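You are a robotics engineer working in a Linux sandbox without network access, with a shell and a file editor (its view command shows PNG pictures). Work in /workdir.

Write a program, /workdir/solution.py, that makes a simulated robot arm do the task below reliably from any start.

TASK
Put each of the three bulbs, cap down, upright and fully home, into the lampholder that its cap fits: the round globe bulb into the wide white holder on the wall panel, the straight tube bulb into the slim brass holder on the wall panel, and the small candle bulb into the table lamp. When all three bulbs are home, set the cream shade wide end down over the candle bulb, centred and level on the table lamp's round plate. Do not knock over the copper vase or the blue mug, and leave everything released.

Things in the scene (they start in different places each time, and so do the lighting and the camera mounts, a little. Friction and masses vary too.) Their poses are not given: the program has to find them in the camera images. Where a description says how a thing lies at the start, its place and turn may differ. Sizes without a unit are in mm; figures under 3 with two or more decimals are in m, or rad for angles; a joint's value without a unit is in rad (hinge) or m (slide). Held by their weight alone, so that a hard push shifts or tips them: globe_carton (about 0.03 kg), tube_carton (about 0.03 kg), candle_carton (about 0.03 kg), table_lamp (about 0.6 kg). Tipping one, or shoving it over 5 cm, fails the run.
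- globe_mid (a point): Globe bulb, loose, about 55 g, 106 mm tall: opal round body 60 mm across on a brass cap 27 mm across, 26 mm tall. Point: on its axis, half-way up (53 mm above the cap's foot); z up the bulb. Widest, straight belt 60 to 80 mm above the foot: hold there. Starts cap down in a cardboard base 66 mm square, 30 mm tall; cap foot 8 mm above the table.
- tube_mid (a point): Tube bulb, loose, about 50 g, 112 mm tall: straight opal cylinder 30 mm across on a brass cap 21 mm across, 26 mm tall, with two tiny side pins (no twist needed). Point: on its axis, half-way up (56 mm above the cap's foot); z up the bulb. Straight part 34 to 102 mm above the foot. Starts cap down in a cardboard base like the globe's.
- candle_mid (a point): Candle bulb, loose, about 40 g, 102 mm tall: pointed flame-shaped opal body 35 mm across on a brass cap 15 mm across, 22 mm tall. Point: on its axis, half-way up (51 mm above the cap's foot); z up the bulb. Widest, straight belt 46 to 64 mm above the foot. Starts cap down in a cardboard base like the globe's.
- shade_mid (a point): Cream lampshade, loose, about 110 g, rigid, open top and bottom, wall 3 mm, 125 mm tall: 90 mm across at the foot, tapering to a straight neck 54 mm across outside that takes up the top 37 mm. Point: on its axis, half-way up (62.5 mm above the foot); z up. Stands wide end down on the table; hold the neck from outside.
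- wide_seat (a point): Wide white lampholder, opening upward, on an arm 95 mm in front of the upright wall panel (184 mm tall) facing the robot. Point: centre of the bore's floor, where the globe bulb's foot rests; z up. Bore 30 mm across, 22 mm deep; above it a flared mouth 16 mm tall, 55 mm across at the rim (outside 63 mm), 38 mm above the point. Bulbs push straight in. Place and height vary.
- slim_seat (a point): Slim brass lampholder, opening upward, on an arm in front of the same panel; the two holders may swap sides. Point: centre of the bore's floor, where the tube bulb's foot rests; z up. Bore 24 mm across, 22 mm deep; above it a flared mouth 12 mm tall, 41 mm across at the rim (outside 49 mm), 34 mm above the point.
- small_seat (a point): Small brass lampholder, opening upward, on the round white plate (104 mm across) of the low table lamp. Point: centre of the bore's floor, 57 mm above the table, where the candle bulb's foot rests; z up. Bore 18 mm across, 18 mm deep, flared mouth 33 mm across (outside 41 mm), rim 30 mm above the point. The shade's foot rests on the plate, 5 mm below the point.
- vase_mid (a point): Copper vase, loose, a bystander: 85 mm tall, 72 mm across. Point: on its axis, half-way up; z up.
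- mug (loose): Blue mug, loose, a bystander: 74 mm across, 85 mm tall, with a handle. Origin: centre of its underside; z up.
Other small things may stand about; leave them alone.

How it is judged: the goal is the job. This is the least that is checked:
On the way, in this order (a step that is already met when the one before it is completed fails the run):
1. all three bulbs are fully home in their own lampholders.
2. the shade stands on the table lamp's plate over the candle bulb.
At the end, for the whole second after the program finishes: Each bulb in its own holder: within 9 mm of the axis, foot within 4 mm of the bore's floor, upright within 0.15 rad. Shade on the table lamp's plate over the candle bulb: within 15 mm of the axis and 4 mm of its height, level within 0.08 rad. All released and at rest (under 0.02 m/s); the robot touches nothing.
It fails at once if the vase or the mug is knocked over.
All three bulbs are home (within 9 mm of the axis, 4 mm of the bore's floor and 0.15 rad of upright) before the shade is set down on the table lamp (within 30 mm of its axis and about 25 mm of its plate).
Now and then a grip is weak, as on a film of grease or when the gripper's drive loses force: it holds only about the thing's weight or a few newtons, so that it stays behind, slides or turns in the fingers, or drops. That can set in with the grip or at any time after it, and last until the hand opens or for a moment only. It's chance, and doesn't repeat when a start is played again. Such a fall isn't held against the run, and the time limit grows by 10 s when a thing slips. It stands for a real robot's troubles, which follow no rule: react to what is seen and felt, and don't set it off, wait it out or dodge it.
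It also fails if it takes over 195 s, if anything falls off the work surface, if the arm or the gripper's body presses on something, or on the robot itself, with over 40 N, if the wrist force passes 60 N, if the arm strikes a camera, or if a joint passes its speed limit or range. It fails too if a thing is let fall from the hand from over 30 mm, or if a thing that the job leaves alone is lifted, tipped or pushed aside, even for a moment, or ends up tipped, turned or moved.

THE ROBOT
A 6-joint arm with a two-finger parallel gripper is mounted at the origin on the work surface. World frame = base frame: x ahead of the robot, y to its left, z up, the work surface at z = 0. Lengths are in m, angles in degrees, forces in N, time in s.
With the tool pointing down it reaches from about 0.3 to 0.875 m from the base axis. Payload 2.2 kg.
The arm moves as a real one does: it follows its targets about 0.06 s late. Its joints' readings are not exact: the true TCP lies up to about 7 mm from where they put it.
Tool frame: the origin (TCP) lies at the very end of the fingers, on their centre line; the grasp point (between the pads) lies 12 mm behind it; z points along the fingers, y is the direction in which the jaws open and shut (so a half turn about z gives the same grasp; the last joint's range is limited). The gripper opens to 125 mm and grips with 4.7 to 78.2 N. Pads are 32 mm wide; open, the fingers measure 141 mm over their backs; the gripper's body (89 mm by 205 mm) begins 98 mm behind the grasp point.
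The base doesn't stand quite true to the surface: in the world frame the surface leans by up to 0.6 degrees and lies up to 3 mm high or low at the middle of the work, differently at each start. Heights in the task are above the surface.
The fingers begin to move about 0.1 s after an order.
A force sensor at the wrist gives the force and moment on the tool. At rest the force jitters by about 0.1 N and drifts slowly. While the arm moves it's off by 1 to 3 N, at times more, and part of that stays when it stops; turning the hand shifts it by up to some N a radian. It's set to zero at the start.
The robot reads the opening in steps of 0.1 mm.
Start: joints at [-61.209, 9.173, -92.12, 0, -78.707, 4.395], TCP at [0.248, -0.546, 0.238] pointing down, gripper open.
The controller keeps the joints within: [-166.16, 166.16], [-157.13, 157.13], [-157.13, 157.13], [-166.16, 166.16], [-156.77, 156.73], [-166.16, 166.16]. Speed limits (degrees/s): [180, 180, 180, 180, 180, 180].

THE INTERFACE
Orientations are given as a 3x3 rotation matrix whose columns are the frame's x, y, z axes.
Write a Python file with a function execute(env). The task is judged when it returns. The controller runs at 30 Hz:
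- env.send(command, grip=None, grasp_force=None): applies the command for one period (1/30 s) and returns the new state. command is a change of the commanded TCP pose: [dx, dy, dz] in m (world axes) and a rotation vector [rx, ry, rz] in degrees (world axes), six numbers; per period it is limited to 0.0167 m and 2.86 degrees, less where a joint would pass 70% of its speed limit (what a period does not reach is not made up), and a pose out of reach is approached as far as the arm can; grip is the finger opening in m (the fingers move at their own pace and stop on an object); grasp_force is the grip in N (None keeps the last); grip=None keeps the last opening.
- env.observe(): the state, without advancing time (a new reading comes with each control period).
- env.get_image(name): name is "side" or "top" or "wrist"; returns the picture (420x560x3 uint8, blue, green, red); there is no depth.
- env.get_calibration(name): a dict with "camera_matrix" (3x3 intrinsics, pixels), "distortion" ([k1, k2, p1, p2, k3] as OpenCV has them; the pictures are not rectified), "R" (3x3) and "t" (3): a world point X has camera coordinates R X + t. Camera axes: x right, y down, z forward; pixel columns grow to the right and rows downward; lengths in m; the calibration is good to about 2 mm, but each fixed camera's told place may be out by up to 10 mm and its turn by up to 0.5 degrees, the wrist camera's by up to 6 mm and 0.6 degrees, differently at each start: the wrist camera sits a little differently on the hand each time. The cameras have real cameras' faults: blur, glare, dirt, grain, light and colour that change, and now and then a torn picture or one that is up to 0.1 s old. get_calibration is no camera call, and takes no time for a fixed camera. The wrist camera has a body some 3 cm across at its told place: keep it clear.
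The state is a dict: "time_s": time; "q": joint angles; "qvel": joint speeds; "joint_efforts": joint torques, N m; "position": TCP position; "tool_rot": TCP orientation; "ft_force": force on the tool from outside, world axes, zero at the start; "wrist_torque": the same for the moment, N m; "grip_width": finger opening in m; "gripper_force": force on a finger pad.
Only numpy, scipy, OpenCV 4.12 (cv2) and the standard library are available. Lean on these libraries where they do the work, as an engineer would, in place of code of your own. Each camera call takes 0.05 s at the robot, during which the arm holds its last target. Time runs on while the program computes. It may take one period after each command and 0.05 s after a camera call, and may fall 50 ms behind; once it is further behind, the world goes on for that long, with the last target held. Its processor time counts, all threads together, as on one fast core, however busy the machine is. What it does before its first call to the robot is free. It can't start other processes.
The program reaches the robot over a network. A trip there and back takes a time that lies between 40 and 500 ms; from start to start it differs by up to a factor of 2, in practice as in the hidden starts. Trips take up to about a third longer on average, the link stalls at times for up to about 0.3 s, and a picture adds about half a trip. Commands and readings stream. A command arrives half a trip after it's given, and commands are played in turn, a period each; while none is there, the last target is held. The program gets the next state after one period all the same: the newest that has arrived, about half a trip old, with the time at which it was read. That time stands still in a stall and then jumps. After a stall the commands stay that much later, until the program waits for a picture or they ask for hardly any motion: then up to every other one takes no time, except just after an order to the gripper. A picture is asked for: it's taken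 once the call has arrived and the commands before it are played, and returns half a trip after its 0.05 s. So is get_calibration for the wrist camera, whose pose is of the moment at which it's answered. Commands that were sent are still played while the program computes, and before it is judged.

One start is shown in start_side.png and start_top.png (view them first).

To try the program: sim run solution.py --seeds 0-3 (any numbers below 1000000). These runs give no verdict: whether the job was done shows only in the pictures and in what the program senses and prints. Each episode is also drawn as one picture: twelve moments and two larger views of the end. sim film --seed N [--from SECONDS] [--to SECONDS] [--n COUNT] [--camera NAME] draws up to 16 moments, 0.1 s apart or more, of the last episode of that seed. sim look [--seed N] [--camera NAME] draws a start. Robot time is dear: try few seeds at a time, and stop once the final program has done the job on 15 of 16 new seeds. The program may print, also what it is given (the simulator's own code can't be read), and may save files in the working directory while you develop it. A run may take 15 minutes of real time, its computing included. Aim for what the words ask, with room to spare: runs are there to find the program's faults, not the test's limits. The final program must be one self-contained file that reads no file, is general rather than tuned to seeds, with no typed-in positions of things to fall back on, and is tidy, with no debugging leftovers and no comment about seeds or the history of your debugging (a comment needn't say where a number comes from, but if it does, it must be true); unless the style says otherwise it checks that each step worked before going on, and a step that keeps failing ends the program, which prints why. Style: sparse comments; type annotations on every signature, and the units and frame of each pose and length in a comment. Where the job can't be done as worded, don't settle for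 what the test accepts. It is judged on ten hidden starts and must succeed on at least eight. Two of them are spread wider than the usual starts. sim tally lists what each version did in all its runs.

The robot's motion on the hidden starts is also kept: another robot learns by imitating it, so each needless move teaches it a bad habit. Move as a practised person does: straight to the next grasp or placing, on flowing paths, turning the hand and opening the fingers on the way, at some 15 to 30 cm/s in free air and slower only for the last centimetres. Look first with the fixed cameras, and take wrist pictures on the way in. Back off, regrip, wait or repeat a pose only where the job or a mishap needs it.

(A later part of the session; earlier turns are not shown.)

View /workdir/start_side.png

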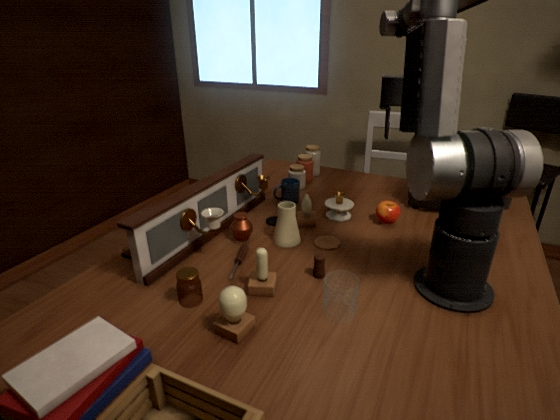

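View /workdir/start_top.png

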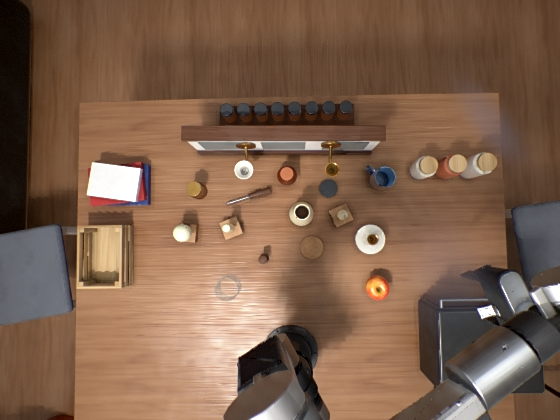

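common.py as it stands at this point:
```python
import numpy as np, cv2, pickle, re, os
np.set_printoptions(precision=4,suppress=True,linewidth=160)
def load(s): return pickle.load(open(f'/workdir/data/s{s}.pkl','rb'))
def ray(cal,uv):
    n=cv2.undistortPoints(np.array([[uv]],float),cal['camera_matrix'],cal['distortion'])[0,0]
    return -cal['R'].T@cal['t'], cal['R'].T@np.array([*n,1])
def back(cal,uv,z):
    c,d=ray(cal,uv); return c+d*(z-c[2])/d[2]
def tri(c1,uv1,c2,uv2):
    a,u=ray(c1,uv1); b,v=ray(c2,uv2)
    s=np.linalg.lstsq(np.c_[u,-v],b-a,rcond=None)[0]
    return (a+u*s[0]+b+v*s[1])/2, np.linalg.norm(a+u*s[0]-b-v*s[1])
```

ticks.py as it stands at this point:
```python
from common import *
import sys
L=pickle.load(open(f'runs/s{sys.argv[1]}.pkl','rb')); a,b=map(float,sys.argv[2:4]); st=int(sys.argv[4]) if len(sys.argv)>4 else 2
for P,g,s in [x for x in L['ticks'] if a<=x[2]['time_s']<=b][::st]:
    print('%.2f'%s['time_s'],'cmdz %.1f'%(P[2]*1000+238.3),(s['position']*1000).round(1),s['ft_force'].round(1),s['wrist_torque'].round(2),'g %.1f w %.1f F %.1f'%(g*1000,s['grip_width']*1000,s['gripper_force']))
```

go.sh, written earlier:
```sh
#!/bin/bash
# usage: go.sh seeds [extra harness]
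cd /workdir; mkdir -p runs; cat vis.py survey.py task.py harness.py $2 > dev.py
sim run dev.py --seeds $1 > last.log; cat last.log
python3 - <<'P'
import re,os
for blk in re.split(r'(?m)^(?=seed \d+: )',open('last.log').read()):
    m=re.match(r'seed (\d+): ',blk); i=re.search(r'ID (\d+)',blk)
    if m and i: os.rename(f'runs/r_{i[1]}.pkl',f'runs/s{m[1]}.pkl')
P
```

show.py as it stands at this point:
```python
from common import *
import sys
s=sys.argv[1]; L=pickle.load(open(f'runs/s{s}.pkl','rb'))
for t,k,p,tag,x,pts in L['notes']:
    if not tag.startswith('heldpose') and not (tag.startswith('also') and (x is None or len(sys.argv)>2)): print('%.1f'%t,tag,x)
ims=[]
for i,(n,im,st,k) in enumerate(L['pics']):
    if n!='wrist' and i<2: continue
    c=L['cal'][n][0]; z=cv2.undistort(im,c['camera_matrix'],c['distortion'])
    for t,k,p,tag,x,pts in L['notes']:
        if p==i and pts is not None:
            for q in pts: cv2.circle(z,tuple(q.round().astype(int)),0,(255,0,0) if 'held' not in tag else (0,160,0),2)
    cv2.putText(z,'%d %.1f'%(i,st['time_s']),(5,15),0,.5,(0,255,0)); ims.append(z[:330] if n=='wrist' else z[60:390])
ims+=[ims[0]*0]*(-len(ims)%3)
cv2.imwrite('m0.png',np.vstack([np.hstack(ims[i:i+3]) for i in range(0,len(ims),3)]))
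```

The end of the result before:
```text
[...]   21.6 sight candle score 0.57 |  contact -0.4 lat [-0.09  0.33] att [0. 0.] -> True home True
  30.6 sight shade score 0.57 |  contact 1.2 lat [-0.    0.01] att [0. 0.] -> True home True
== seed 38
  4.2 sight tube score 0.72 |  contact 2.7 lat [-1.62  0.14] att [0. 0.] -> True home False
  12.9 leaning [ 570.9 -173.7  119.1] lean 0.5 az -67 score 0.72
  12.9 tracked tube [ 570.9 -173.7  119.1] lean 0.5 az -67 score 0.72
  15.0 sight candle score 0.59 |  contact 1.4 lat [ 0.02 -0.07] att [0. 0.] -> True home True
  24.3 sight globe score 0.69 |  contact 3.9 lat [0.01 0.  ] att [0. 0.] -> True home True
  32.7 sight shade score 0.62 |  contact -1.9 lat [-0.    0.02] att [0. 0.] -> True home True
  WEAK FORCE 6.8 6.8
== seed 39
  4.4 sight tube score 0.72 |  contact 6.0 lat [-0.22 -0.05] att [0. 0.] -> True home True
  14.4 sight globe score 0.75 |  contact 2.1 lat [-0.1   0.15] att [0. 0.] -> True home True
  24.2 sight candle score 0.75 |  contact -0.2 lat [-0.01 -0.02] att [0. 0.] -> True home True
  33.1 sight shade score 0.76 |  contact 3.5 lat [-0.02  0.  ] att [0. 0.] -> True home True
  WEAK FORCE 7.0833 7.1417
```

```bash
cd /workdir; for s in 32 33 34 35 36 37 38 39; do cp runs/s$s.pkl old/n$s.pkl; done; python3 show.py 35 q >/dev/null; cp m0.png w35.png; cat > crops.py <<'E'
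from common import *
import sys
tag=sys.argv[1]; out=[]
for s in sys.argv[2:]:
    L=pickle.load(open(s if '/' in s else f'runs/s{s}.pkl','rb')); c=L['cal']['wrist'][0]
    for t,k,p,tg,x,pts in L['notes']:
        if tg==tag and pts is not None and 180<pts[:,0].mean()<380:
            im=cv2.undistort(L['pics'][p][1],c['camera_matrix'],c['distortion']); m=((pts.max(0)+pts.min(0))/2)
            z=cv2.resize(cv2.getRectSubPix(im,(130,190),tuple(map(float,m))),None,fx=3,fy=3,interpolation=cv2.INTER_CUBIC)
            for q in pts: cv2.circle(z,tuple(((q-m+[65,95])*3-.5).round().astype(int)),1,(255,0,0),-1)
            cv2.putText(z,f'{s} {x[-5:]}',(5,18),0,.6,(0,255,0),2); out.append(z)
out+=[out[0]*0]*(-len(out)%4)
cv2.imwrite('m2.png',np.vstack([np.hstack(out[i:i+4]) for i in range(0,len(out),4)]))
E
python3 crops.py 'also slim' 32 33 34 35 36 37 38 39; python3 ticks.py 36 6.5 15 4 | cut -c1-8,20-45,80-; python3 ticks.py 34 19.6 21.6 2; python3 ticks.py 38 6.5 7.3 1 | cut -c1-8,20-45,80-
```

View /workdir/w35.png

View /workdir/m2.png

```text
6.53 cmd.3 -15.9  55.5] [0.4 0.2 03.0 F 0.0
6.66 cmd.  -15.9  55.3] [-0.   0.31.3 F 0.0
6.77 cmd.3 -15.9  55.7] [-0.3  0.2w 34.6 F 10.0
6.92 cmd7.4 -15.9  55.7] [ 0.2  0. w 34.6 F 10.0
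7.05 cmd6.8 -15.8  56.5] [ 0.3  0. w 34.6 F 1.8
7.17 cmd5.2 -16.1  66.9] [-0.2  0. w 34.5 F 1.7
7.33 cmd6.6 -16.1  98.1] [ 0.2  0. w 18.8 F 0.0
7.46 cmd7.7 -16.  135.6] [ 0.8 -0. w 15.9 F 0.0
7.60 cmd8.8 -19.  169.4] [0.1 2.5 15.8 F 0.0
7.72 cmd6.1 -37.8 185.2] [-0.5 -0. w 15.7 F 0.0
7.85 cmd2.7 -52.  187.9] [-0.3 -1. w 15.7 F 0.0
7.99 cmd2.5 -52.4 187.6] [ 0.4 -0. w 15.7 F 0.0
8.10 cmd2.4 -50.6 186.1] [-0.5 -0. w 15.8 F 0.0
8.25 cmd5.9 -39.5 173.8] [0.  0.1 20.5 F 0.0
8.97 cmd8.3 -17.4 147.2] [ 0.1  0. w 63.0 F 0.0
9.11 cmd8.2 -17.7 147.2] [-0.1  0. w 63.0 F 0.0
9.23 cmd8.2 -17.8 147.2] [-0.2  0. w 63.0 F 0.0
9.38 cmd0.8 -17.8 146. ] [0.1 0.1 63.0 F 0.0
9.50 cmd.4 -17.6 133.1] [-0.4  0.3w 63.0 F 0.0
9.65 cmd.4 -16.9 106.8] [-0.3 -0. w 63.0 F 0.0
9.73 cmd.7 -16.9  93.4] [ 0.3 -0. w 63.0 F 0.0
9.89 cmd.2 -16.9  72.4] [-0.6 -0. w 63.0 F 0.0
10.03 cm5.1 -16.6  57.7] [-1.2 -0. w 63.0 F 0.0
10.18 cm6.9 -16.2  55.8] [0.3 0.2 63.0 F 0.0
10.31 cm6.6 -16.2  55.6] [-0.5  0. w 51.5 F 0.0
10.45 cm7.1 -16.1  56. ] [-0.1  0. w 34.5 F 10.0
10.54 cm7.1 -16.1  56. ] [ 0.   0. w 34.5 F 10.0
10.72 cm86.5 -16.2  57.1] [ 0.5  08 w 34.6 F 3.7
10.84 cm84.  -16.3  67.8] [-0.6  08 w 34.3 F 3.6
10.97 cm86.1 -16.2  96.1] [ 0.2 -08 w 19.2 F 0.0
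11.11 cm86.7 -16.1 133.1] [-0.1  08 w 15.9 F 0.0
11.23 cm88.7 -16.4 164.4] [-0.5  1 15.8 F 0.0
11.38 cm87.3 -21.1 172.4] [-0.4  06 w 15.7 F 0.0
11.51 cm86.5 -21.3 171. ] [0.5 0.  15.7 F 0.0
11.65 cm86.2 -21.4 169.2] [ 0.1 -00 w 15.8 F 0.0
11.78 cm87.4 -20.4 158.8] [ 1.1  00 w 23.9 F 0.0
12.63 cm88.  -17.8 148.3] [-0.1  00 w 63.0 F 0.0
12.78 cm88.1 -17.8 148.4] [-0.1  00 w 63.0 F 0.0
12.90 cm88.4 -17.8 148.4] [-0.4  00 w 63.0 F 0.0
13.04 cm1.8 -16.7 142.7] [1.1 0.5 63.0 F 0.0
13.17 cm7.9 -15.4 121.1] [-0.4  0.63.0 F 0.0
13.28 cm7.  -15.4 102.7] [-0.5  0.63.0 F 0.0
13.42 cm7.3 -15.4  80.1] [ 0.4 -0. w 63.0 F 0.0
13.56 cm6.3 -15.4  61.6] [ 0.6  0. w 63.0 F 0.0
13.71 cm6.4 -15.3  55.9] [-0.2 -0. w 63.0 F 0.0
13.83 cm6.9 -15.3  56.3] [-0.6 -0.59.6 F 0.0
13.97 cm7.5 -15.2  56.7] [-0.1  0.37.0 F 0.0
14.12 cm7.3 -15.3  56.7] [-0.   0. w 34.5 F 10.0
14.24 cm7.3 -15.3  56.8] [ 0.3  0. w 34.5 F 10.0
14.36 cm85.1 -15.3  61. ] [-0.9 -08 w 34.5 F 10.0
14.49 cm84.7 -15.2  78.8] [-0.3  08 w 34.5 F 10.0
14.62 cm85.7 -15.2 109.5] [ 0.1  0 34.5 F 10.0
14.76 cm87.  -15.1 147. ] [-0.6  08 w 34.5 F 10.0
14.92 cm87.2 -24.  179.2] [1.  2.3 34.5 F 10.0
19.61 cmdz 176.7 [668.8  92.6 203.6] [-0.1  0.2  0.3] [0.05 0.05 0.  ] g 13.5 w 29.6 F 10.0
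19.68 cmdz 173.3 [668.8  92.3 197.2] [ 0.5 -0.4 -1. ] [ 0.01 -0.   -0.  ] g 13.5 w 29.6 F 10.0
19.74 cmdz 170.0 [667.7  93.1 192. ] [-0.8  2.3 -0.8] [ 0.43  0.35 -0.02] g 13.5 w 29.6 F 10.0
19.79 cmdz 166.7 [667.8  93.2 189.5] [-0.6  1.4 -0.3] [ 0.41  0.35 -0.01] g 13.5 w 29.6 F 10.0
19.88 cmdz 163.9 [668.2  93.2 185.9] [-1.3  1.3  0.4] [0.47 0.53 0.  ] g 13.5 w 29.6 F 10.0
19.92 cmdz 162.3 [668.3  93.3 184. ] [-1.6  1.1  0.2] [ 0.44  0.58 -0.02] g 13.5 w 29.6 F 10.0
19.98 cmdz 161.4 [668.4  93.3 180.5] [-1.4  1.4 -0. ] [ 0.43  0.58 -0.01] g 13.5 w 29.6 F 10.0
20.03 cmdz 160.5 [668.3  93.4 177.8] [-2.1  1.3 -0.1] [ 0.44  0.61 -0.01] g 13.5 w 29.6 F 10.0
20.14 cmdz 159.7 [668.5  93.1 172.8] [-4.5 -0.6 13.9] [0.41 0.95 0.02] g 13.5 w 29.6 F 10.0
20.22 cmdz 159.2 [670.8  93.2 172.6] [-4.2  1.5 16.3] [ 0.47  1.   -0.01] g 13.5 w 29.6 F 10.0
20.28 cmdz 159.2 [672.8  93.3 171.7] [-2.5  1.7 19.2] [ 0.46  0.64 -0.01] g 13.5 w 29.6 F 10.0
20.34 cmdz 159.2 [674.   93.2 170.5] [-1.6  1.3 19.9] [ 0.45  0.39 -0.01] g 13.5 w 29.6 F 10.0
20.42 cmdz 159.2 [674.4  93.2 169.2] [-1.3  1.4 19.7] [ 0.4   0.31 -0.02] g 13.5 w 29.6 F 10.0
20.48 cmdz 159.2 [674.6  93.2 168.7] [-1.3  1.2 20.1] [ 0.38  0.34 -0.01] g 13.5 w 29.6 F 10.0
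20.52 cmdz 159.2 [674.7  93.2 168.4] [-1.4  1.1 20.1] [ 0.38  0.33 -0.01] g 13.5 w 29.6 F 10.0
20.62 cmdz 159.2 [674.9  93.2 167.2] [-0.8  1.1 19.6] [ 0.36  0.2  -0.02] g 13.5 w 29.5 F 10.0
20.68 cmdz 159.2 [674.9  93.2 166.9] [-0.7  1.  19.5] [ 0.37  0.18 -0.03] g 13.5 w 29.5 F 10.0
20.74 cmdz 159.4 [674.9  93.2 166.9] [-0.7  1.  19. ] [ 0.34  0.19 -0.01] g 58.0 w 29.5 F 10.0
20.81 cmdz 160.7 [674.9  93.2 166.9] [-0.8  1.1 19.1] [ 0.34  0.18 -0.02] g 58.0 w 29.5 F 10.0
20.88 cmdz 163.2 [674.9  93.2 166.9] [-0.7  1.  19. ] [ 0.32  0.18 -0.02] g 58.0 w 29.5 F 10.0
20.93 cmdz 164.9 [674.9  93.2 166.9] [-0.7  1.  19.1] [ 0.33  0.18 -0.04] g 58.0 w 29.5 F 10.0
21.01 cmdz 165.2 [674.9  93.2 166.9] [-0.8  1.  19.1] [ 0.33  0.17 -0.01] g 58.0 w 29.5 F 10.0
21.07 cmdz 165.2 [674.9  93.2 166.9] [-0.7  1.  19.1] [ 0.34  0.19 -0.02] g 58.0 w 29.5 F 10.0
21.13 cmdz 165.3 [674.9  93.2 166.5] [1.9 0.5 4.6] [ 0.05 -0.13  0.02] g 58.0 w 30.6 F 0.0
21.19 cmdz 166.8 [671.4  92.7 161.9] [-1.   0.1 -2.3] [ 0.03  0.13 -0.  ] g 58.0 w 40.8 F 0.0
21.27 cmdz 171.2 [669.3  92.1 161.8] [-0.1 -0.2 -0.9] [-0.01  0.08 -0.01] g 58.0 w 54.7 F 0.0
21.30 cmdz 179.2 [669.7  92.2 163.1] [ 0.5 -0.1  0.7] [ 0.   -0.01  0.01] g 58.0 w 56.1 F 0.0
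21.36 cmdz 190.8 [669.9  92.4 164.5] [0.3 0.1 0.8] [ 0.02 -0.01 -0.01] g 58.0 w 57.4 F 0.0
21.43 cmdz 205.6 [668.9  92.3 164.1] [-0.2 -0.1 -0.3] [0.01 0.03 0.01] g 58.0 w 57.8 F 0.0
21.54 cmdz 221.0 [668.6  92.6 164.4] [ 0.2  0.1 -0.2] [ 0.04 -0.01 -0.  ] g 58.0 w 58.0 F 0.0
6.50 cmd6.7 -389.9   63.4] [ 0.1 -.5 w 32.0 F 0.0
6.53 cmd6.7 -389.8   63.4] [-0.1 -.5 w 29.6 F 10.0
6.57 cmd6.7 -389.8   63.4] [ 0.1 -.5 w 29.6 F 10.0
6.62 cmd46.7 -389.8   63.4] [-0.  3.5 w 29.6 F 10.0
6.65 cmd46.7 -389.8   63.4] [ 0.1 3.5 w 29.6 F 10.0
6.68 cmd46.7 -389.8   63.4] [ 0.1 3.5 w 29.6 F 10.0
6.72 cmd46.7 -389.8   63.4] [ 0.  3.5 w 29.7 F 7.4
6.73 cmd46.6 -389.8   63.4] [-0.1 3.5 w 29.8 F 5.0
6.73 cmd46.6 -389.8   63.4] [-0.1 3.5 w 29.8 F 5.0
6.77 cmd46.6 -389.7   63.5] [ 0.1 3.5 w 29.8 F 3.8
6.80 cmd46.4 -389.6   63.9] [ 0.5 3.5 w 29.8 F 3.5
6.88 cmd44.8 -388.4   67.3] [-0.1 3.5 w 29.6 F 10.0
6.92 cmd44.5 -388.1   71.6] [-0.6  w 29.6 F 10.0
6.95 cmd44.6 -388.2   76.5] [-0.3 3.5 w 29.6 F 10.0
6.98 cmd44.9 -388.5   82.5] [ 0.5 3.5 w 29.6 F 10.0
6.99 cmd45.  -388.6   84.2] [ 1.  3.5 w 29.6 F 10.0
6.99 cmd45.  -388.6   84.2] [ 1.  3.5 w 29.6 F 10.0
6.99 cmd45.  -388.6   84.2] [ 1.  3.5 w 29.6 F 10.0
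7.12 cmd46.  -389.2  114.7] [-0.5  w 29.6 F 10.0
7.15 cmd46.2 -389.4  124.1] [-0.9 3.5 w 29.6 F 10.0
7.15 cmd46.2 -389.4  124.1] [-0.9 3.5 w 29.6 F 10.0
7.17 cmd46.3 -389.5  129. ] [ 0.  3.5 w 29.6 F 10.0
7.20 cmd46.6 -389.7  138.8] [ 0.6  w 29.6 F 10.0
7.27 cmd47.6 -389.4  157.6] [-0.7 3.5 w 29.6 F 10.0
7.30 cmd48.8 -388.   165.9] [-2.7 3.5 w 29.6 F 10.0
```

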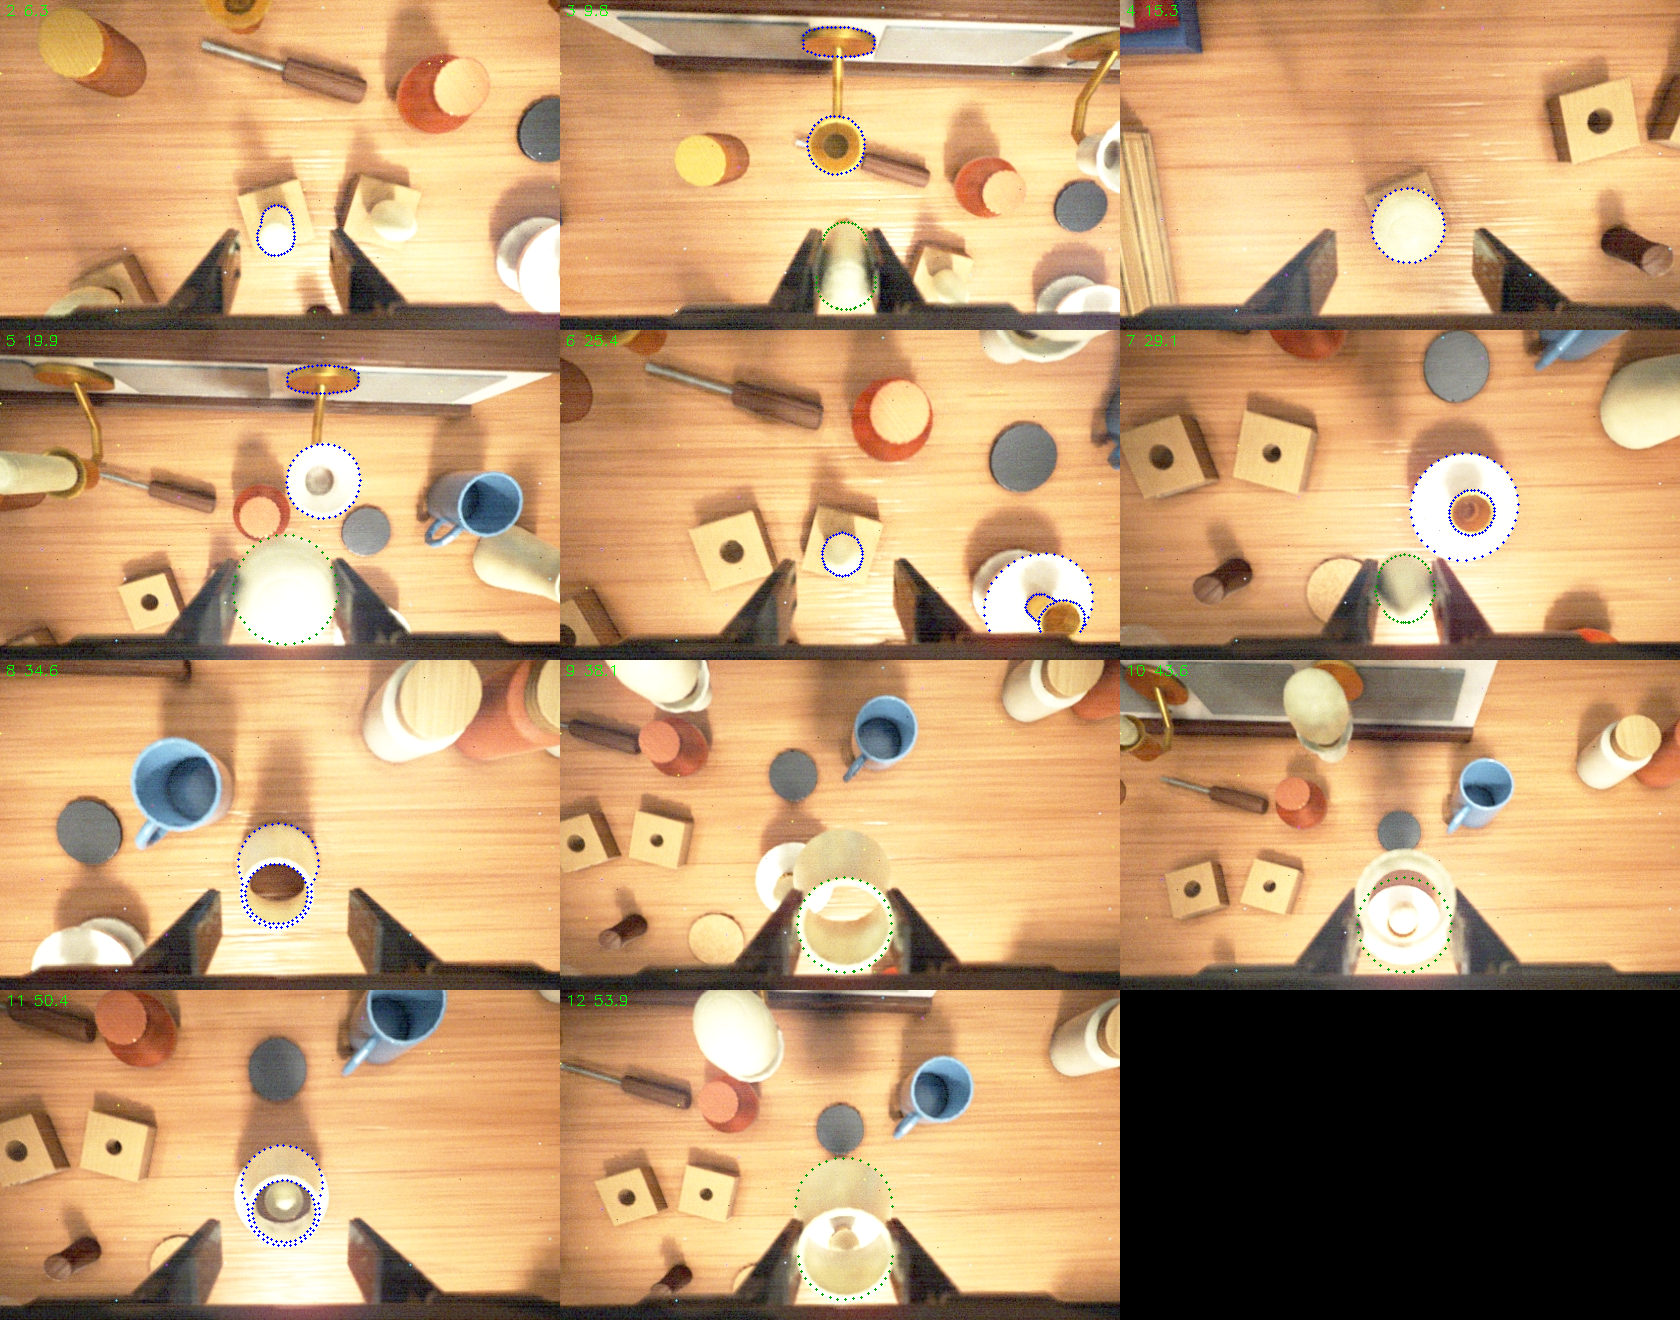

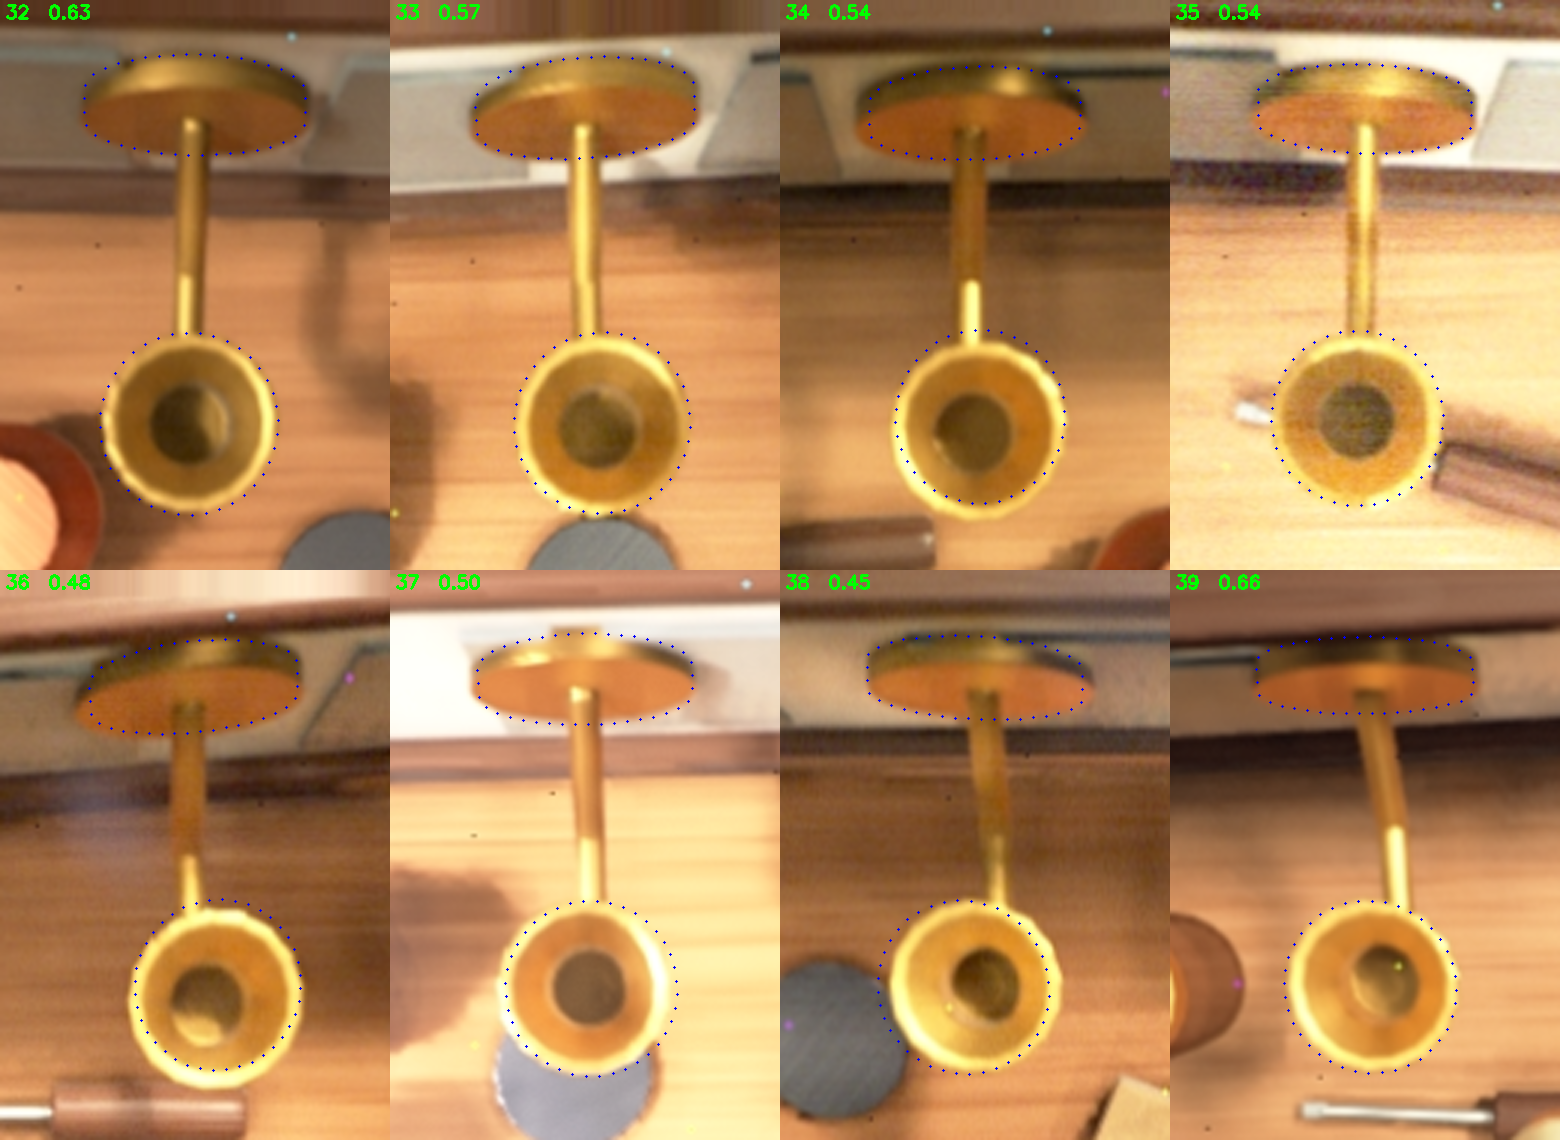

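```bash
cd /workdir && wc -l solution.py && sed -n 1,520p solution.py
```

```bash
cd /workdir && sed -n 520,1100p solution.py
```

```bash
cd /workdir && cat harness.py go.sh replay.py crops.py brief.py inject.py; ls runs old pics | head -150; sim tally | tail -30
```

```text
1293 solution.py
"""Fits three bulbs into their lampholders and sets the shade on the table lamp.

Every thing is a body of revolution and is found by fitting its outline to the edges in a picture: roughly with the
fixed cameras, then finely with the wrist camera on the way in. Seating is felt with the wrist's force sensor.
A thing's pose is its foot (the centre of its lower end, or a holder's seat) and its axes, with z up the thing.
"""
from __future__ import annotations

import copy
import itertools
from dataclasses import dataclass, replace
from typing import Any, Callable

import cv2
import numpy as np
from scipy import ndimage
from scipy.linalg import block_diag
from scipy.spatial.distance import cdist
from scipy.spatial.transform import Rotation

cv2.setNumThreads(1)
Array = np.ndarray
UP = np.array([0.0, 0.0, 1.0])
UPRIGHT = np.eye(3)


class Failure(Exception):
    """A step that cannot be made to work."""


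def unit(v: Array) -> Array:
    return v / (np.linalg.norm(v, axis=-1, keepdims=True) + 1e-12)


def turned(vector: Array) -> Array:
    """The rotation matrix of a rotation vector (rad)."""
    return cv2.Rodrigues(np.asarray(vector, float))[0]


def leaning(azimuth: float, lean: float) -> Array:
    """Axes (world) whose z leans from the vertical by lean towards azimuth (rad)."""
    return turned(azimuth * UP) @ turned([0.0, lean, 0.0])


def lean_of(rot: Array) -> float:
    """The angle (rad) between the z of axes rot (world) and the vertical."""
    return float(np.arccos(np.clip(rot[2, 2], -1, 1)))


def spacing(a: Array, b: Array) -> float:
    """The horizontal distance (m) between two points (m, world)."""
    return float(np.linalg.norm((a - b)[:2]))


# ---------------------------------------------------------------- the things

PALE, WHITE, BRASS, DARK, SHADED = range(5)
# Per look: its colour channel, then the weights of that channel, of a brighter inside and of a darker inside.
LOOKS = ((0, 0.5, 0.5, 0.15), (1, 0.55, 0.45, 0.1), (2, 0.72, 0.28, 0.15), (0, 0.0, -1.0, 1.0), (0, 0.5, 0.5, 0.5))


@dataclass(frozen=True)
class Part:
    rings: tuple[tuple[float, float], ...]  # a convex stack of (height, radius): mm, the thing's frame
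    look: int
    hidden_by: tuple[int, ...] = ()
    level: float | None = None  # mm: if given, the stack runs along the thing's x at this height


@dataclass(frozen=True)
class Shape:
    parts: tuple[Part, ...]
    middle: float  # m above the foot
    rest: float | None = None  # m from the table up to the foot at the start, if known


ROSE = Part(((86, 32), (94, 32)), BRASS, (0, 1), -2)  # the disc that joins a wall holder's arm to the panel
SHAPES = {
    "lamp": Shape((Part(((-7, 52), (-5, 52)), WHITE, (1, 2)), Part(((30, 19.7),), BRASS),
                   Part(((-5, 12.5), (18, 12.5)), BRASS, (1,))), 0.030, 0.057),
    "shade": Shape((Part(((0, 44.4), (88, 26.5)), PALE, (1,)), Part(((88, 26.5), (125, 26.5)), PALE, (0,)),
                    Part(((125, 23.5),), DARK)), 0.108, 0.0),
    "globe": Shape((Part(((26, 14), (38, 21.5), (50, 27.5), (60, 30), (80, 30), (90, 26.5), (99, 18.5), (106, 6)),
                         PALE),), 0.070, 0.008),
    "tube": Shape((Part(((26, 11), (34, 15), (102, 15), (108, 12), (112, 5)), PALE),), 0.070, 0.008),
    "candle": Shape((Part(((22, 8), (33, 14), (46, 17.5), (64, 17.5), (78, 13.5), (92, 7), (102, 1.5)),
                          PALE),), 0.055, 0.008),
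    "wide": Shape((Part(((38, 31.5),), WHITE), Part(((-4, 19), (22, 19)), WHITE, (0,)), ROSE), 0.038),
    "slim": Shape((Part(((34, 24.5),), BRASS), Part(((-4, 16), (22, 16)), BRASS, (0,)), ROSE), 0.034),
}
BORES = {"wide": Part(((4, 14),), DARK), "slim": Part(((4, 12),), DARK)}
CAPS = {"globe": Part(((0, 13.5), (26, 13.5)), BRASS, (0,)), "tube": Part(((0, 10.5), (26, 10.5)), BRASS, (0,)),
        "candle": Part(((0, 7.5), (22, 7.5)), BRASS, (0,))}


@dataclass(frozen=True)
class Load:
    """A thing to be moved. Lengths in m; heights along its axis from its foot."""
    holder: str
    width: float  # between the pads
    radius: float
    height: float
    grasp: float  # height of the grasp point
    seat: float  # of the foot above the holder's seat, when home
    mouth: float  # of what the foot must clear above that seat
    lying: tuple[tuple[float, float], ...]  # ways to lie on its side: (lean in rad, foot's height above the table)


LOADS = {
    "globe": Load("wide", 0.060, 0.030, 0.106, 0.066, 0.0, 0.038, ((1.30, 0.013), (1.57, 0.030))),
    "tube": Load("slim", 0.030, 0.015, 0.112, 0.066, 0.0, 0.034, ((1.57, 0.015),)),
    "candle": Load("lamp", 0.035, 0.018, 0.102, 0.057, 0.0, 0.030, ((1.35, 0.007), (1.57, 0.0175))),
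    "shade": Load("lamp", 0.054, 0.045, 0.125, 0.108, -0.005, 0.102, ((1.71, 0.0445),)),
}
BULBS = ("globe", "tube", "candle")
TWIN = {"tube": "candle", "candle": "tube"}


def loose_shape(name: str) -> Shape:
    """A load's shape when it is out of its carton or on its side."""
    shape = SHAPES[name]
    return replace(shape, parts=shape.parts + (CAPS[name],) if name in CAPS else shape.parts[:2])


# ---------------------------------------------------------------- outlines in pictures

@dataclass
class Outline:
    points: Array  # m, the view's frame
    normals: Array  # outward, in the picture
    looks: Array
    weights: Array


def inside(polygon: Array, pixels: Array, margin: float) -> Array:
    """Which pixels lie within margin (pixels) of a polygon."""
    return np.array([cv2.pointPolygonTest(polygon, p, True) > -margin for p in pixels.tolist()], bool)


def edge_fields(image: Array) -> tuple[list[Array], list[Array], Array]:
    """Slopes, in units of the grain, and edge directions, of brightness along with each colour channel;
    and how far each place is burnt out."""
    blue, green, red = cv2.split(cv2.GaussianBlur(image.astype(np.float32), (0, 0), 0.7))
    colours = ((green - np.maximum(red, blue - 10)) / (green + red + 30),
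               np.maximum(green - blue, -15) / (green + blue + 30))
    channels = [np.sqrt(blue + green + 20)] + [cv2.GaussianBlur(colour, (0, 0), 0.7) for colour in colours]
    rows, columns = red.shape
    middle = np.s_[rows // 4:rows * 3 // 4:3, columns // 6:columns * 5 // 6:3]
    lit = red[middle] < 250
    slopes, directions = [], []
    for channel in channels:
        dx, dy = cv2.Sobel(channel, -1, 1, 0), cv2.Sobel(channel, -1, 0, 1)
        size = cv2.magnitude(dx, dy)
        grain = 2.5 * float(np.median(size[middle][lit] if lit.mean() > 0.7 else size[middle])) + 1e-3
        slopes.append((dx / grain, dy / grain))
        directions.append((dx / (size + grain), dy / (size + grain)))
    # Where the red channel is burnt out, pale things differ from wood only by being less yellow.
    burnt = np.clip(2.5 * cv2.blur(((red > 248) & (green > 205)).astype(np.float32), (columns // 5,) * 2) - 1, 0, 1)
    fields = []
    for bright, greenness, yellowness in (slopes, directions):
        pale = [g - burnt * (g + y) for g, y in zip(greenness, yellowness)]
        white = [0.65 * p - 0.35 * y for p, y in zip(pale, yellowness)]
        fields.append([cv2.merge([*bright, *colour]) for colour in (pale, white, yellowness)])
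    return fields[0], fields[1], burnt


class View:
    """A rectified picture and its camera: a point X (m, world unless said otherwise) is seen at rot (X - eye).

    say is how much the picture counts, glow the pixels by which its edges may seem to spread."""

    def __init__(self, image: Array, matrix: Array, rot: Array, eye: Array, say: float, glow: float) -> None:
        self.image, self.matrix, self.rot, self.eye, self.say, self.glow = image, matrix, rot, eye, say, glow
        self.slopes, self.directions, self.burnt = edge_fields(image)
        self.blind: list[Array] = []

    def moved(self, origin: Array, rot: Array) -> View:
        """The same picture in an outer frame, in which this view's frame has that origin (m) and those axes."""
        view = copy.copy(self)
        view.rot, view.eye = self.rot @ rot.T, origin + rot @ self.eye
        return view

    def halved(self) -> View:
        view = View(cv2.pyrDown(self.image), self.matrix * [[0.5], [0.5], [1]], self.rot, self.eye, self.say, self.glow)
        view.blind = [polygon / 2 for polygon in self.blind]
        return view

    def project(self, points: Array) -> Array:
        """The pixels of points (m, the view's frame)."""
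        seen = (points - self.eye) @ (self.matrix @ self.rot).T
        return seen[..., :2] / seen[..., 2:]

    def scale(self, point: Array) -> float:
        """Metres per pixel at a point (m, the view's frame)."""
        return float((point - self.eye) @ self.rot[2] / self.matrix[0, 0])

    def hull(self, points: Array) -> Array:
        """The polygon in the picture round points (m, the view's frame)."""
        return cv2.convexHull(self.project(points).astype(np.float32))

    def visible(self, outline: Outline) -> Outline:
        pixels = self.project(outline.points)
        keep = np.all((pixels > 4) & (pixels < np.array(self.image.shape[1::-1]) - 5), axis=1)
        for polygon in self.blind:
            keep &= ~inside(polygon, pixels, self.image.shape[1] / 200)
        return Outline(outline.points[keep], outline.normals[keep], outline.looks[keep], outline.weights[keep])

    def shows(self, shape: Shape, foot: Array, rot: Array = UPRIGHT) -> bool:
        """Whether most of a thing at that pose (m, world) is in sight."""
        if self.scale(foot) < 1e-4:
            return False
        whole = outline_of(self, shape, foot, rot)
        return len(self.visible(whole).points) > 0.6 * len(whole.points)


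CIRCLE = np.array([[np.cos(a), np.sin(a), 0.0] for a in np.linspace(0, 2 * np.pi, 36, endpoint=False)])


def surface(part: Part, foot: Array, rot: Array) -> Array:
    """Points on a part of a thing at that pose (m, both in the same frame)."""
    rings = np.array(part.rings) / 1000
    points = (rings[:, 1, None, None] * CIRCLE + rings[:, 0, None, None] * UP).reshape(-1, 3)
    if part.level is not None:
        points = points[:, ::-1] + part.level / 1000 * UP
    return foot + points @ rot.T


def silhouette(view: View, shape: Shape, foot: Array, rot: Array = UPRIGHT) -> Array:
    """The polygon in the picture round a thing at that pose (m, the view's frame)."""
    return view.hull(np.vstack([surface(part, foot, rot) for part in shape.parts]))


def outline_of(view: View, shape: Shape, foot: Array, rot: Array = UPRIGHT, count: int = 24) -> Outline:
    """The contours of a thing at that pose (m, the view's frame), at count points to a part."""
    corners = []
    for part in shape.parts:
        points = surface(part, foot, rot)
        pixels = view.project(points).astype(np.float32)
        order = cv2.convexHull(pixels, returnPoints=False)[:, 0]
        order = np.append(order, order[0])
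        corners.append((points[order], pixels[order]))
    pieces = []
    for part, (points, pixels) in zip(shape.parts, corners):
        sides = np.diff(pixels, axis=0)
        run = np.append(0, np.cumsum(np.hypot(*sides.T)))
        along = (np.arange(count) + 0.5) * run[-1] / count
        i = np.searchsorted(run, along) - 1
        share = ((along - run[i]) / (run[i + 1] - run[i]))[:, None]
        keep = np.ones(count, bool)
        for other in part.hidden_by:
            keep &= ~inside(corners[other][1], pixels[i] + share * sides[i], 0.7)
        piece = (points[i] + share * (points[i + 1] - points[i]), unit(sides[i, ::-1] * [1, -1]),
                 np.full(count, part.look), np.full(count, run[-1]))
        pieces.append([values[keep] for values in piece])
    return Outline(*map(np.concatenate, zip(*pieces)))


def responses(fields: list[Array], outline: Outline, pixels: Array) -> Array:
    """The edge response across the outline at pixels[point, trial]."""
    out = np.zeros(pixels.shape[:2], np.float32)
    for look in set(outline.looks.tolist()):
        channel, coloured, brighter, darker = LOOKS[look]
        own = outline.looks == look
        found = cv2.remap(fields[channel], np.ascontiguousarray(pixels[own], np.float32), None, cv2.INTER_LINEAR)
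        nx, ny = -outline.normals[own].astype(np.float32).T[..., None]
        bright, colour = found[..., 0] * nx + found[..., 1] * ny, found[..., 2] * nx + found[..., 3] * ny
        out[own] = coloured * colour + np.maximum(brighter * bright, -darker * bright)
    return out


def match(view: View, outline: Outline, shifts: Array = np.zeros((1, 2))) -> Array:
    """How well the outline matches the picture (1 at best) at each of the shifts (pixels)."""
    if len(outline.points) < 6:
        return np.zeros(len(shifts))
    pixels = view.project(outline.points).astype(np.float32)[:, None] + shifts.astype(np.float32)
    return outline.weights @ responses(view.directions, outline, pixels) / outline.weights.sum()


def pixel_grid(reach: int) -> Array:
    return np.mgrid[-reach:reach + 1, -reach:reach + 1].reshape(2, -1).T.astype(float)


@dataclass
class Fit:
    score: float
    foot: Array  # m, the view's frame
    rot: Array  # the view's frame
    rows: Array | None = None  # weighted edge equations in shift (m), turn about the foot (rad) and glow (pixels)
    misses: Array | None = None


def by_score(fit: Fit) -> float:
    return fit.score


def edge_equations(view: View, outline: Outline, pivot: Array, reach: float) -> tuple[Array, Array, Array]:
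    """Per outline point: its equation in a motion about pivot (m, the view's frame), how far off its edge lies
    (pixels, at most reach) and how sure that is."""
    pixels, normals = view.project(outline.points), outline.normals
    steps = np.arange(-reach - 0.5, reach + 0.6, 0.5)
    found = responses(view.slopes, outline, pixels[:, None] + steps[:, None] * normals[:, None])
    best = 1 + np.argmax(found[:, 1:-1] * np.exp(-0.5 * (steps[1:-1] / reach) ** 2), axis=1)
    before, peak, after = (found[np.arange(len(best)), best + k] for k in (-1, 0, 1))
    misses = steps[best] + np.clip(0.25 * (after - before) / np.maximum(2 * peak - before - after, 1e-3), -0.5, 0.5)
    lens = view.matrix @ view.rot
    slope = normals @ lens[:2] - np.sum(normals * pixels, 1)[:, None] * lens[2]
    slope /= ((outline.points - view.eye) @ lens[2])[:, None]
    glow = np.select([outline.looks == DARK, outline.looks == BRASS], [-1.0, -2.0], 1.0)
    return np.c_[slope, np.cross(outline.points - pivot, slope), glow], misses, np.clip(peak / 2.5, 0, 1)


def fit_edges(views: list[View], contour: Callable[[View, Array, Array], Outline], foot: Array, rot: Array,
              spread: Array, start: Array = np.zeros(3)) -> Fit:
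    """Moves a pose (m, the views' frame) until its contour lies on the edges in the pictures.

    spread holds the pose's six deviations (m, rad); the search begins at foot + start (m)."""
    state = np.append(start, np.zeros(4))
    prior = np.diag(np.append(spread, views[0].glow) ** -2.0)
    for reach in (4.0, 2.5, 2.0):
        place, axes = foot + state[:3], turned(state[3:6]) @ rot
        outlines = [view.visible(contour(view, place, axes)) for view in views]
        if min(len(outline.points) for outline in outlines) < 12:
            return Fit(0.0, foot, rot)
        equations = [edge_equations(view, outline, place, reach) for view, outline in zip(views, outlines)]
        rows, misses, trust = map(np.concatenate, zip(*equations))
        misses -= rows[:, 6] * state[6]
        weights = trust
        for _ in range(5):
            weighted = rows * weights[:, None]
            step = np.linalg.solve(weighted.T @ weighted + prior, weighted.T @ (misses * weights) - prior @ state)
            weights = trust * np.hypot(1, (misses - rows @ step) / 0.6) ** -1.5
        state += step
    place, axes = foot + state[:3], turned(state[3:6]) @ rot
    score = np.mean([match(view, view.visible(contour(view, place, axes))) for view in views])
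    misses += rows[:, 6] * state[6] - rows @ step
    return Fit(float(score), place, axes, rows * weights[:, None], misses * weights)


def fit_thing(views: list[View], shape: Shape, foot: Array, rot: Array, reach: float, spread: Array) -> Fit:
    """Finds a thing within reach (m) of a pose (m, world) in the first picture, then fits it to them all.

    spread holds the pose's six deviations (m, rad)."""
    def contour(view: View, place: Array, axes: Array) -> Outline:
        return outline_of(view, shape, place, axes, 48)

    first, middle = views[0], foot + shape.middle * rot[:, 2]
    scale = first.scale(middle)
    shifts = pixel_grid(min(round(reach / scale), 45))
    scores = match(first, first.visible(outline_of(first, shape, foot, rot)), shifts)
    start = scale * shifts[np.argmax(scores - 0.2 * np.sum((shifts * scale / reach) ** 2, 1))] @ first.rot[:2]
    sight = middle + start - first.eye
    if abs(unit(sight)[2]) > 0.6:
        start -= sight * start[2] / sight[2]
    return fit_edges(views, contour, foot, rot, spread, start)


# ---------------------------------------------------------------- searching the table

STEP = 0.004  # m, of the search grids
SEARCH_X, SEARCH_Y = np.arange(0.28, 0.82, STEP), np.arange(-0.56, 0.56, STEP)  # m, world
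SEAT_HEIGHTS = np.array([0.10, 0.12, 0.14])  # m above the table, searched for the wall holders
CLOSE = 0.0017  # m per pixel, which only the wrist camera betters
SEEN, CLEARLY = 0.33, 0.48  # least scores of a thing where it is expected, and where it is not
SLACK = 0.02  # m by which two cameras may disagree
APART = 0.075  # m, least distance between the axes of two standing things


def match_map(view: View, shape: Shape, rot: Array, xs: Array, ys: Array, height: float) -> Array:
    """The match of a thing with axes rot and its middle at each point of the grid xs, ys, height (m, world)."""
    middles = np.stack(np.meshgrid(xs, ys, height, indexing="ij"), -1)[:, :, 0]
    out = np.zeros(middles.shape[:2])
    tile = 26 if np.linalg.norm(view.eye - middles.mean(axis=(0, 1))) > 0.8 else 20
    for i, j in itertools.product(range(0, len(xs), tile), range(0, len(ys), tile)):
        block = middles[i:i + tile, j:j + tile]
        centre = block.mean(axis=(0, 1))
        pixel = view.project(centre)
        if np.all((pixel > 0) & (pixel < view.image.shape[1::-1])):
            outline = outline_of(view, shape, centre - shape.middle * rot[:, 2], rot)
            shifts = view.project(block.reshape(-1, 3)) - pixel
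            out[i:i + tile, j:j + tile] = match(view, outline, shifts).reshape(block.shape[:2])
    return out


def peaks(scores: Array, count: int) -> list[tuple[int, int]]:
    i, j = np.nonzero((scores == ndimage.maximum_filter(scores, 7)) & (scores > 0))
    return [(i[k], j[k]) for k in np.argsort(-scores[i, j])[:count]]


def judge(views: list[View], source: View, shape: Shape, foot: Array, rot: Array = UPRIGHT) -> Fit:
    """The mean match, in the pictures that show it, of a pose (m, world) that was found in source."""
    total, say = 0.0, 0.0
    for view in views:
        if view.shows(shape, foot, rot):
            shifts = pixel_grid(round((0.005 if view is source else SLACK) / view.scale(foot)))
            outline = view.visible(outline_of(view, shape, foot, rot))
            column, row = view.project(outline.points).mean(axis=0).astype(int)
            weight = view.say * (1 - 0.7 * view.burnt[row, column])
            total, say = total + weight * match(view, outline, shifts).max(), say + weight
    return Fit(total / max(say, 1.0), foot, rot)


def candidates(views: list[View], shape: Shape, xs: Array, taken: list[Array]) -> list[Fit]:
    """Likely upright poses with x among xs, away from the places taken (m, world), best first."""
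    found = []
    heights = SEAT_HEIGHTS if shape.rest is None else np.array([shape.rest])
    for source in views:
        overhead = source.rot[2, 2] < -0.8
        if shape.rest is None and not overhead:
            continue
        scores = match_map(source, shape, UPRIGHT, xs, SEARCH_Y, heights.mean() + shape.middle)
        for place in taken:
            scores[np.hypot(xs[:, None] - place[0], SEARCH_Y - place[1]) < APART] = -1
        for i, j in peaks(scores, 12 if overhead else 5):
            foot = np.array([xs[i], SEARCH_Y[j], heights.mean()])
            sight = foot + shape.middle * UP - source.eye
            feet = [foot + sight / sight[2] * (height - foot[2]) for height in heights]
            found.append(max((judge(views, source, shape, f) for f in feet), key=by_score))
    best: list[Fit] = []
    for one in sorted(found, key=by_score, reverse=True):
        if all(spacing(one.foot, other.foot) > 0.03 for other in best):
            best.append(one)
    return best[:6]


def holder_candidates(views: list[View], name: str, taken: list[Array]) -> list[Fit]:
    """Likely poses of an empty wall holder, away from the places taken (m, world)."""
    shape = replace(SHAPES[name], parts=SHAPES[name].parts[:2] + (BORES[name],))
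    return candidates(views, shape, SEARCH_X[SEARCH_X > 0.5], taken)


def panel_axes(wide: Array, slim: Array) -> Array:
    """The wall panel's axes (world; x into it) from the two holders' seats (m, world)."""
    along = (wide - slim) * np.sign(wide[1] - slim[1])
    return turned(np.arctan2(-along[0], along[1]) * UP)


def find_holders(views: list[View]) -> dict[str, Fit]:
    """The pair of wall holders that lies along a panel facing the robot, each with its rose behind it."""
    best, pair, rose = -np.inf, {}, Shape((replace(ROSE, hidden_by=()),), 0.0)
    for wide, slim in itertools.product(*(holder_candidates(views, name, []) for name in BORES)):
        axes = panel_axes(wide.foot, slim.foot)
        if 0.1 < spacing(wide.foot, slim.foot) < 0.5 and axes[0, 0] > 0.94:
            score = sum(fit.score + judge(views, views[0], rose, fit.foot, axes).score for fit in (wide, slim))
            if score > best:
                best, pair = score, {"wide": wide, "slim": slim}
    if not pair:
        raise Failure("the wall holders are not to be seen")
    return pair


def find_standing(views: list[View], names: list[str], front: float, taken: list[Array]) -> dict[str, Fit]:
    """The best joint poses of things on the table, short of x = front and away from the places taken (m, world)."""
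    def worth(choice: tuple[Fit, ...]) -> float:
        crowded = sum(spacing(a.foot, b.foot) < APART for a, b in itertools.combinations(choice, 2))
        return sum(fit.score for fit in choice) - crowded

    found: dict[str, Fit] = {}
    for group in (("lamp", "shade", "globe"), ("tube", "candle")):
        wanted = [name for name in group if name in names]
        others = taken + [fit.foot for fit in found.values()]
        options = [candidates(views, SHAPES[name], SEARCH_X[SEARCH_X < front], others) for name in wanted]
        if not all(options):
            raise Failure(f"not to be seen: {', '.join(wanted)}")
        found.update(zip(wanted, max(itertools.product(*options), key=worth)))
    return found


LOOSE_SPREAD = np.array([0.008, 0.008, 0.005, 0.15, 0.15, 0.15])  # m and rad, of a pose that was searched for


def hollow(view: View, foot: Array) -> bool:
    """Whether the globe's socket at foot (m, world) shows a dark bore; from above, its rim is much like the globe."""
    rings = view.project(foot + np.array([0.012 * UP + 0.006 * CIRCLE, 0.024 * UP + 0.023 * CIRCLE]))
    core, rim = np.median(cv2.remap(view.image, rings.astype(np.float32), None, cv2.INTER_LINEAR)[..., :2].sum(2), 1)
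    return bool(core < 0.9 * rim)


def find_leaning(view: View, name: str, foot: Array) -> Fit:
    """A load standing or leaning with its foot about at foot (m, world)."""
    shape, coarse, absent = SHAPES[name], view.halved(), Fit(0.0, foot, UPRIGHT)
    if not view.shows(shape, foot) or (name == "globe" and hollow(view, foot)):
        return absent
    rots = [leaning(azimuth, lean) for lean in (0.25, 0.5, 0.75, 1.0) for azimuth in np.arange(0, 6.28, 0.15 / lean)]
    shifts = pixel_grid(round(0.012 / coarse.scale(foot)))
    scores = [match(coarse, coarse.visible(outline_of(coarse, shape, foot, rot)), shifts).max() for rot in rots]
    fits = [fit_thing([view], shape, foot, rots[k], 0.02, LOOSE_SPREAD) for k in np.argsort(scores)[-4:]]
    upright = fit_thing([view], shape, foot, UPRIGHT, 0.015, LOOSE_SPREAD * [0.5, 0.5, 0.6, 0.15, 0.15, 0.15])
    fits = [fit for fit in fits if fit.score > max(upright.score + 0.12, CLEARLY)] + [upright]
    near = [fit for fit in fits if spacing(fit.foot, foot) < 0.02 and -0.012 < fit.foot[2] - foot[2] < 0.035]
    return max(near, key=by_score, default=absent)


def find_fallen(view: View, name: str, table: float, others: list[Array]) -> Fit:
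    """A load lying or standing anywhere in sight on a table of that height (m, world), outside the others' silhouettes."""
    shape, coarse = loose_shape(name), view.halved()
    lean, rest = LOADS[name].lying[0]
    poses = [(shape, leaning(azimuth, lean), rest) for azimuth in np.radians(np.arange(0, 360, 15))]
    poses.append((SHAPES[name], UPRIGHT, SHAPES[name].rest))
    xs, found = np.arange(0.2, 0.82, STEP), []
    for form, rot, rest in poses:
        height = table + rest + form.middle * rot[2, 2]
        scores = match_map(coarse, form, rot, xs, SEARCH_Y, height)
        for i, j in peaks(scores, 6):
            middle = np.array([xs[i], SEARCH_Y[j], height])
            if not any(inside(polygon, view.project(middle[None]), 0)[0] for polygon in others + view.blind):
                found.append((Fit(scores[i, j], middle - form.middle * rot[:, 2], rot), form))
    best = [found[k] for k in np.argsort([-fit.score for fit, _ in found])[:12]]
    fits = [fit_thing([view], form, fit.foot, fit.rot, 0.008, LOOSE_SPREAD) for fit, form in best]
    return max(fits, key=by_score, default=Fit(0.0, np.zeros(3), UPRIGHT))


def skew(v: Array) -> Array:
    return np.cross(np.eye(3), v)


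class Scene:
    """Linear least squares over named unknowns: the upright things' feet, the table and each picture's pose error."""

    def __init__(self) -> None:
        self.slots: dict[Any, Array] = {}
```

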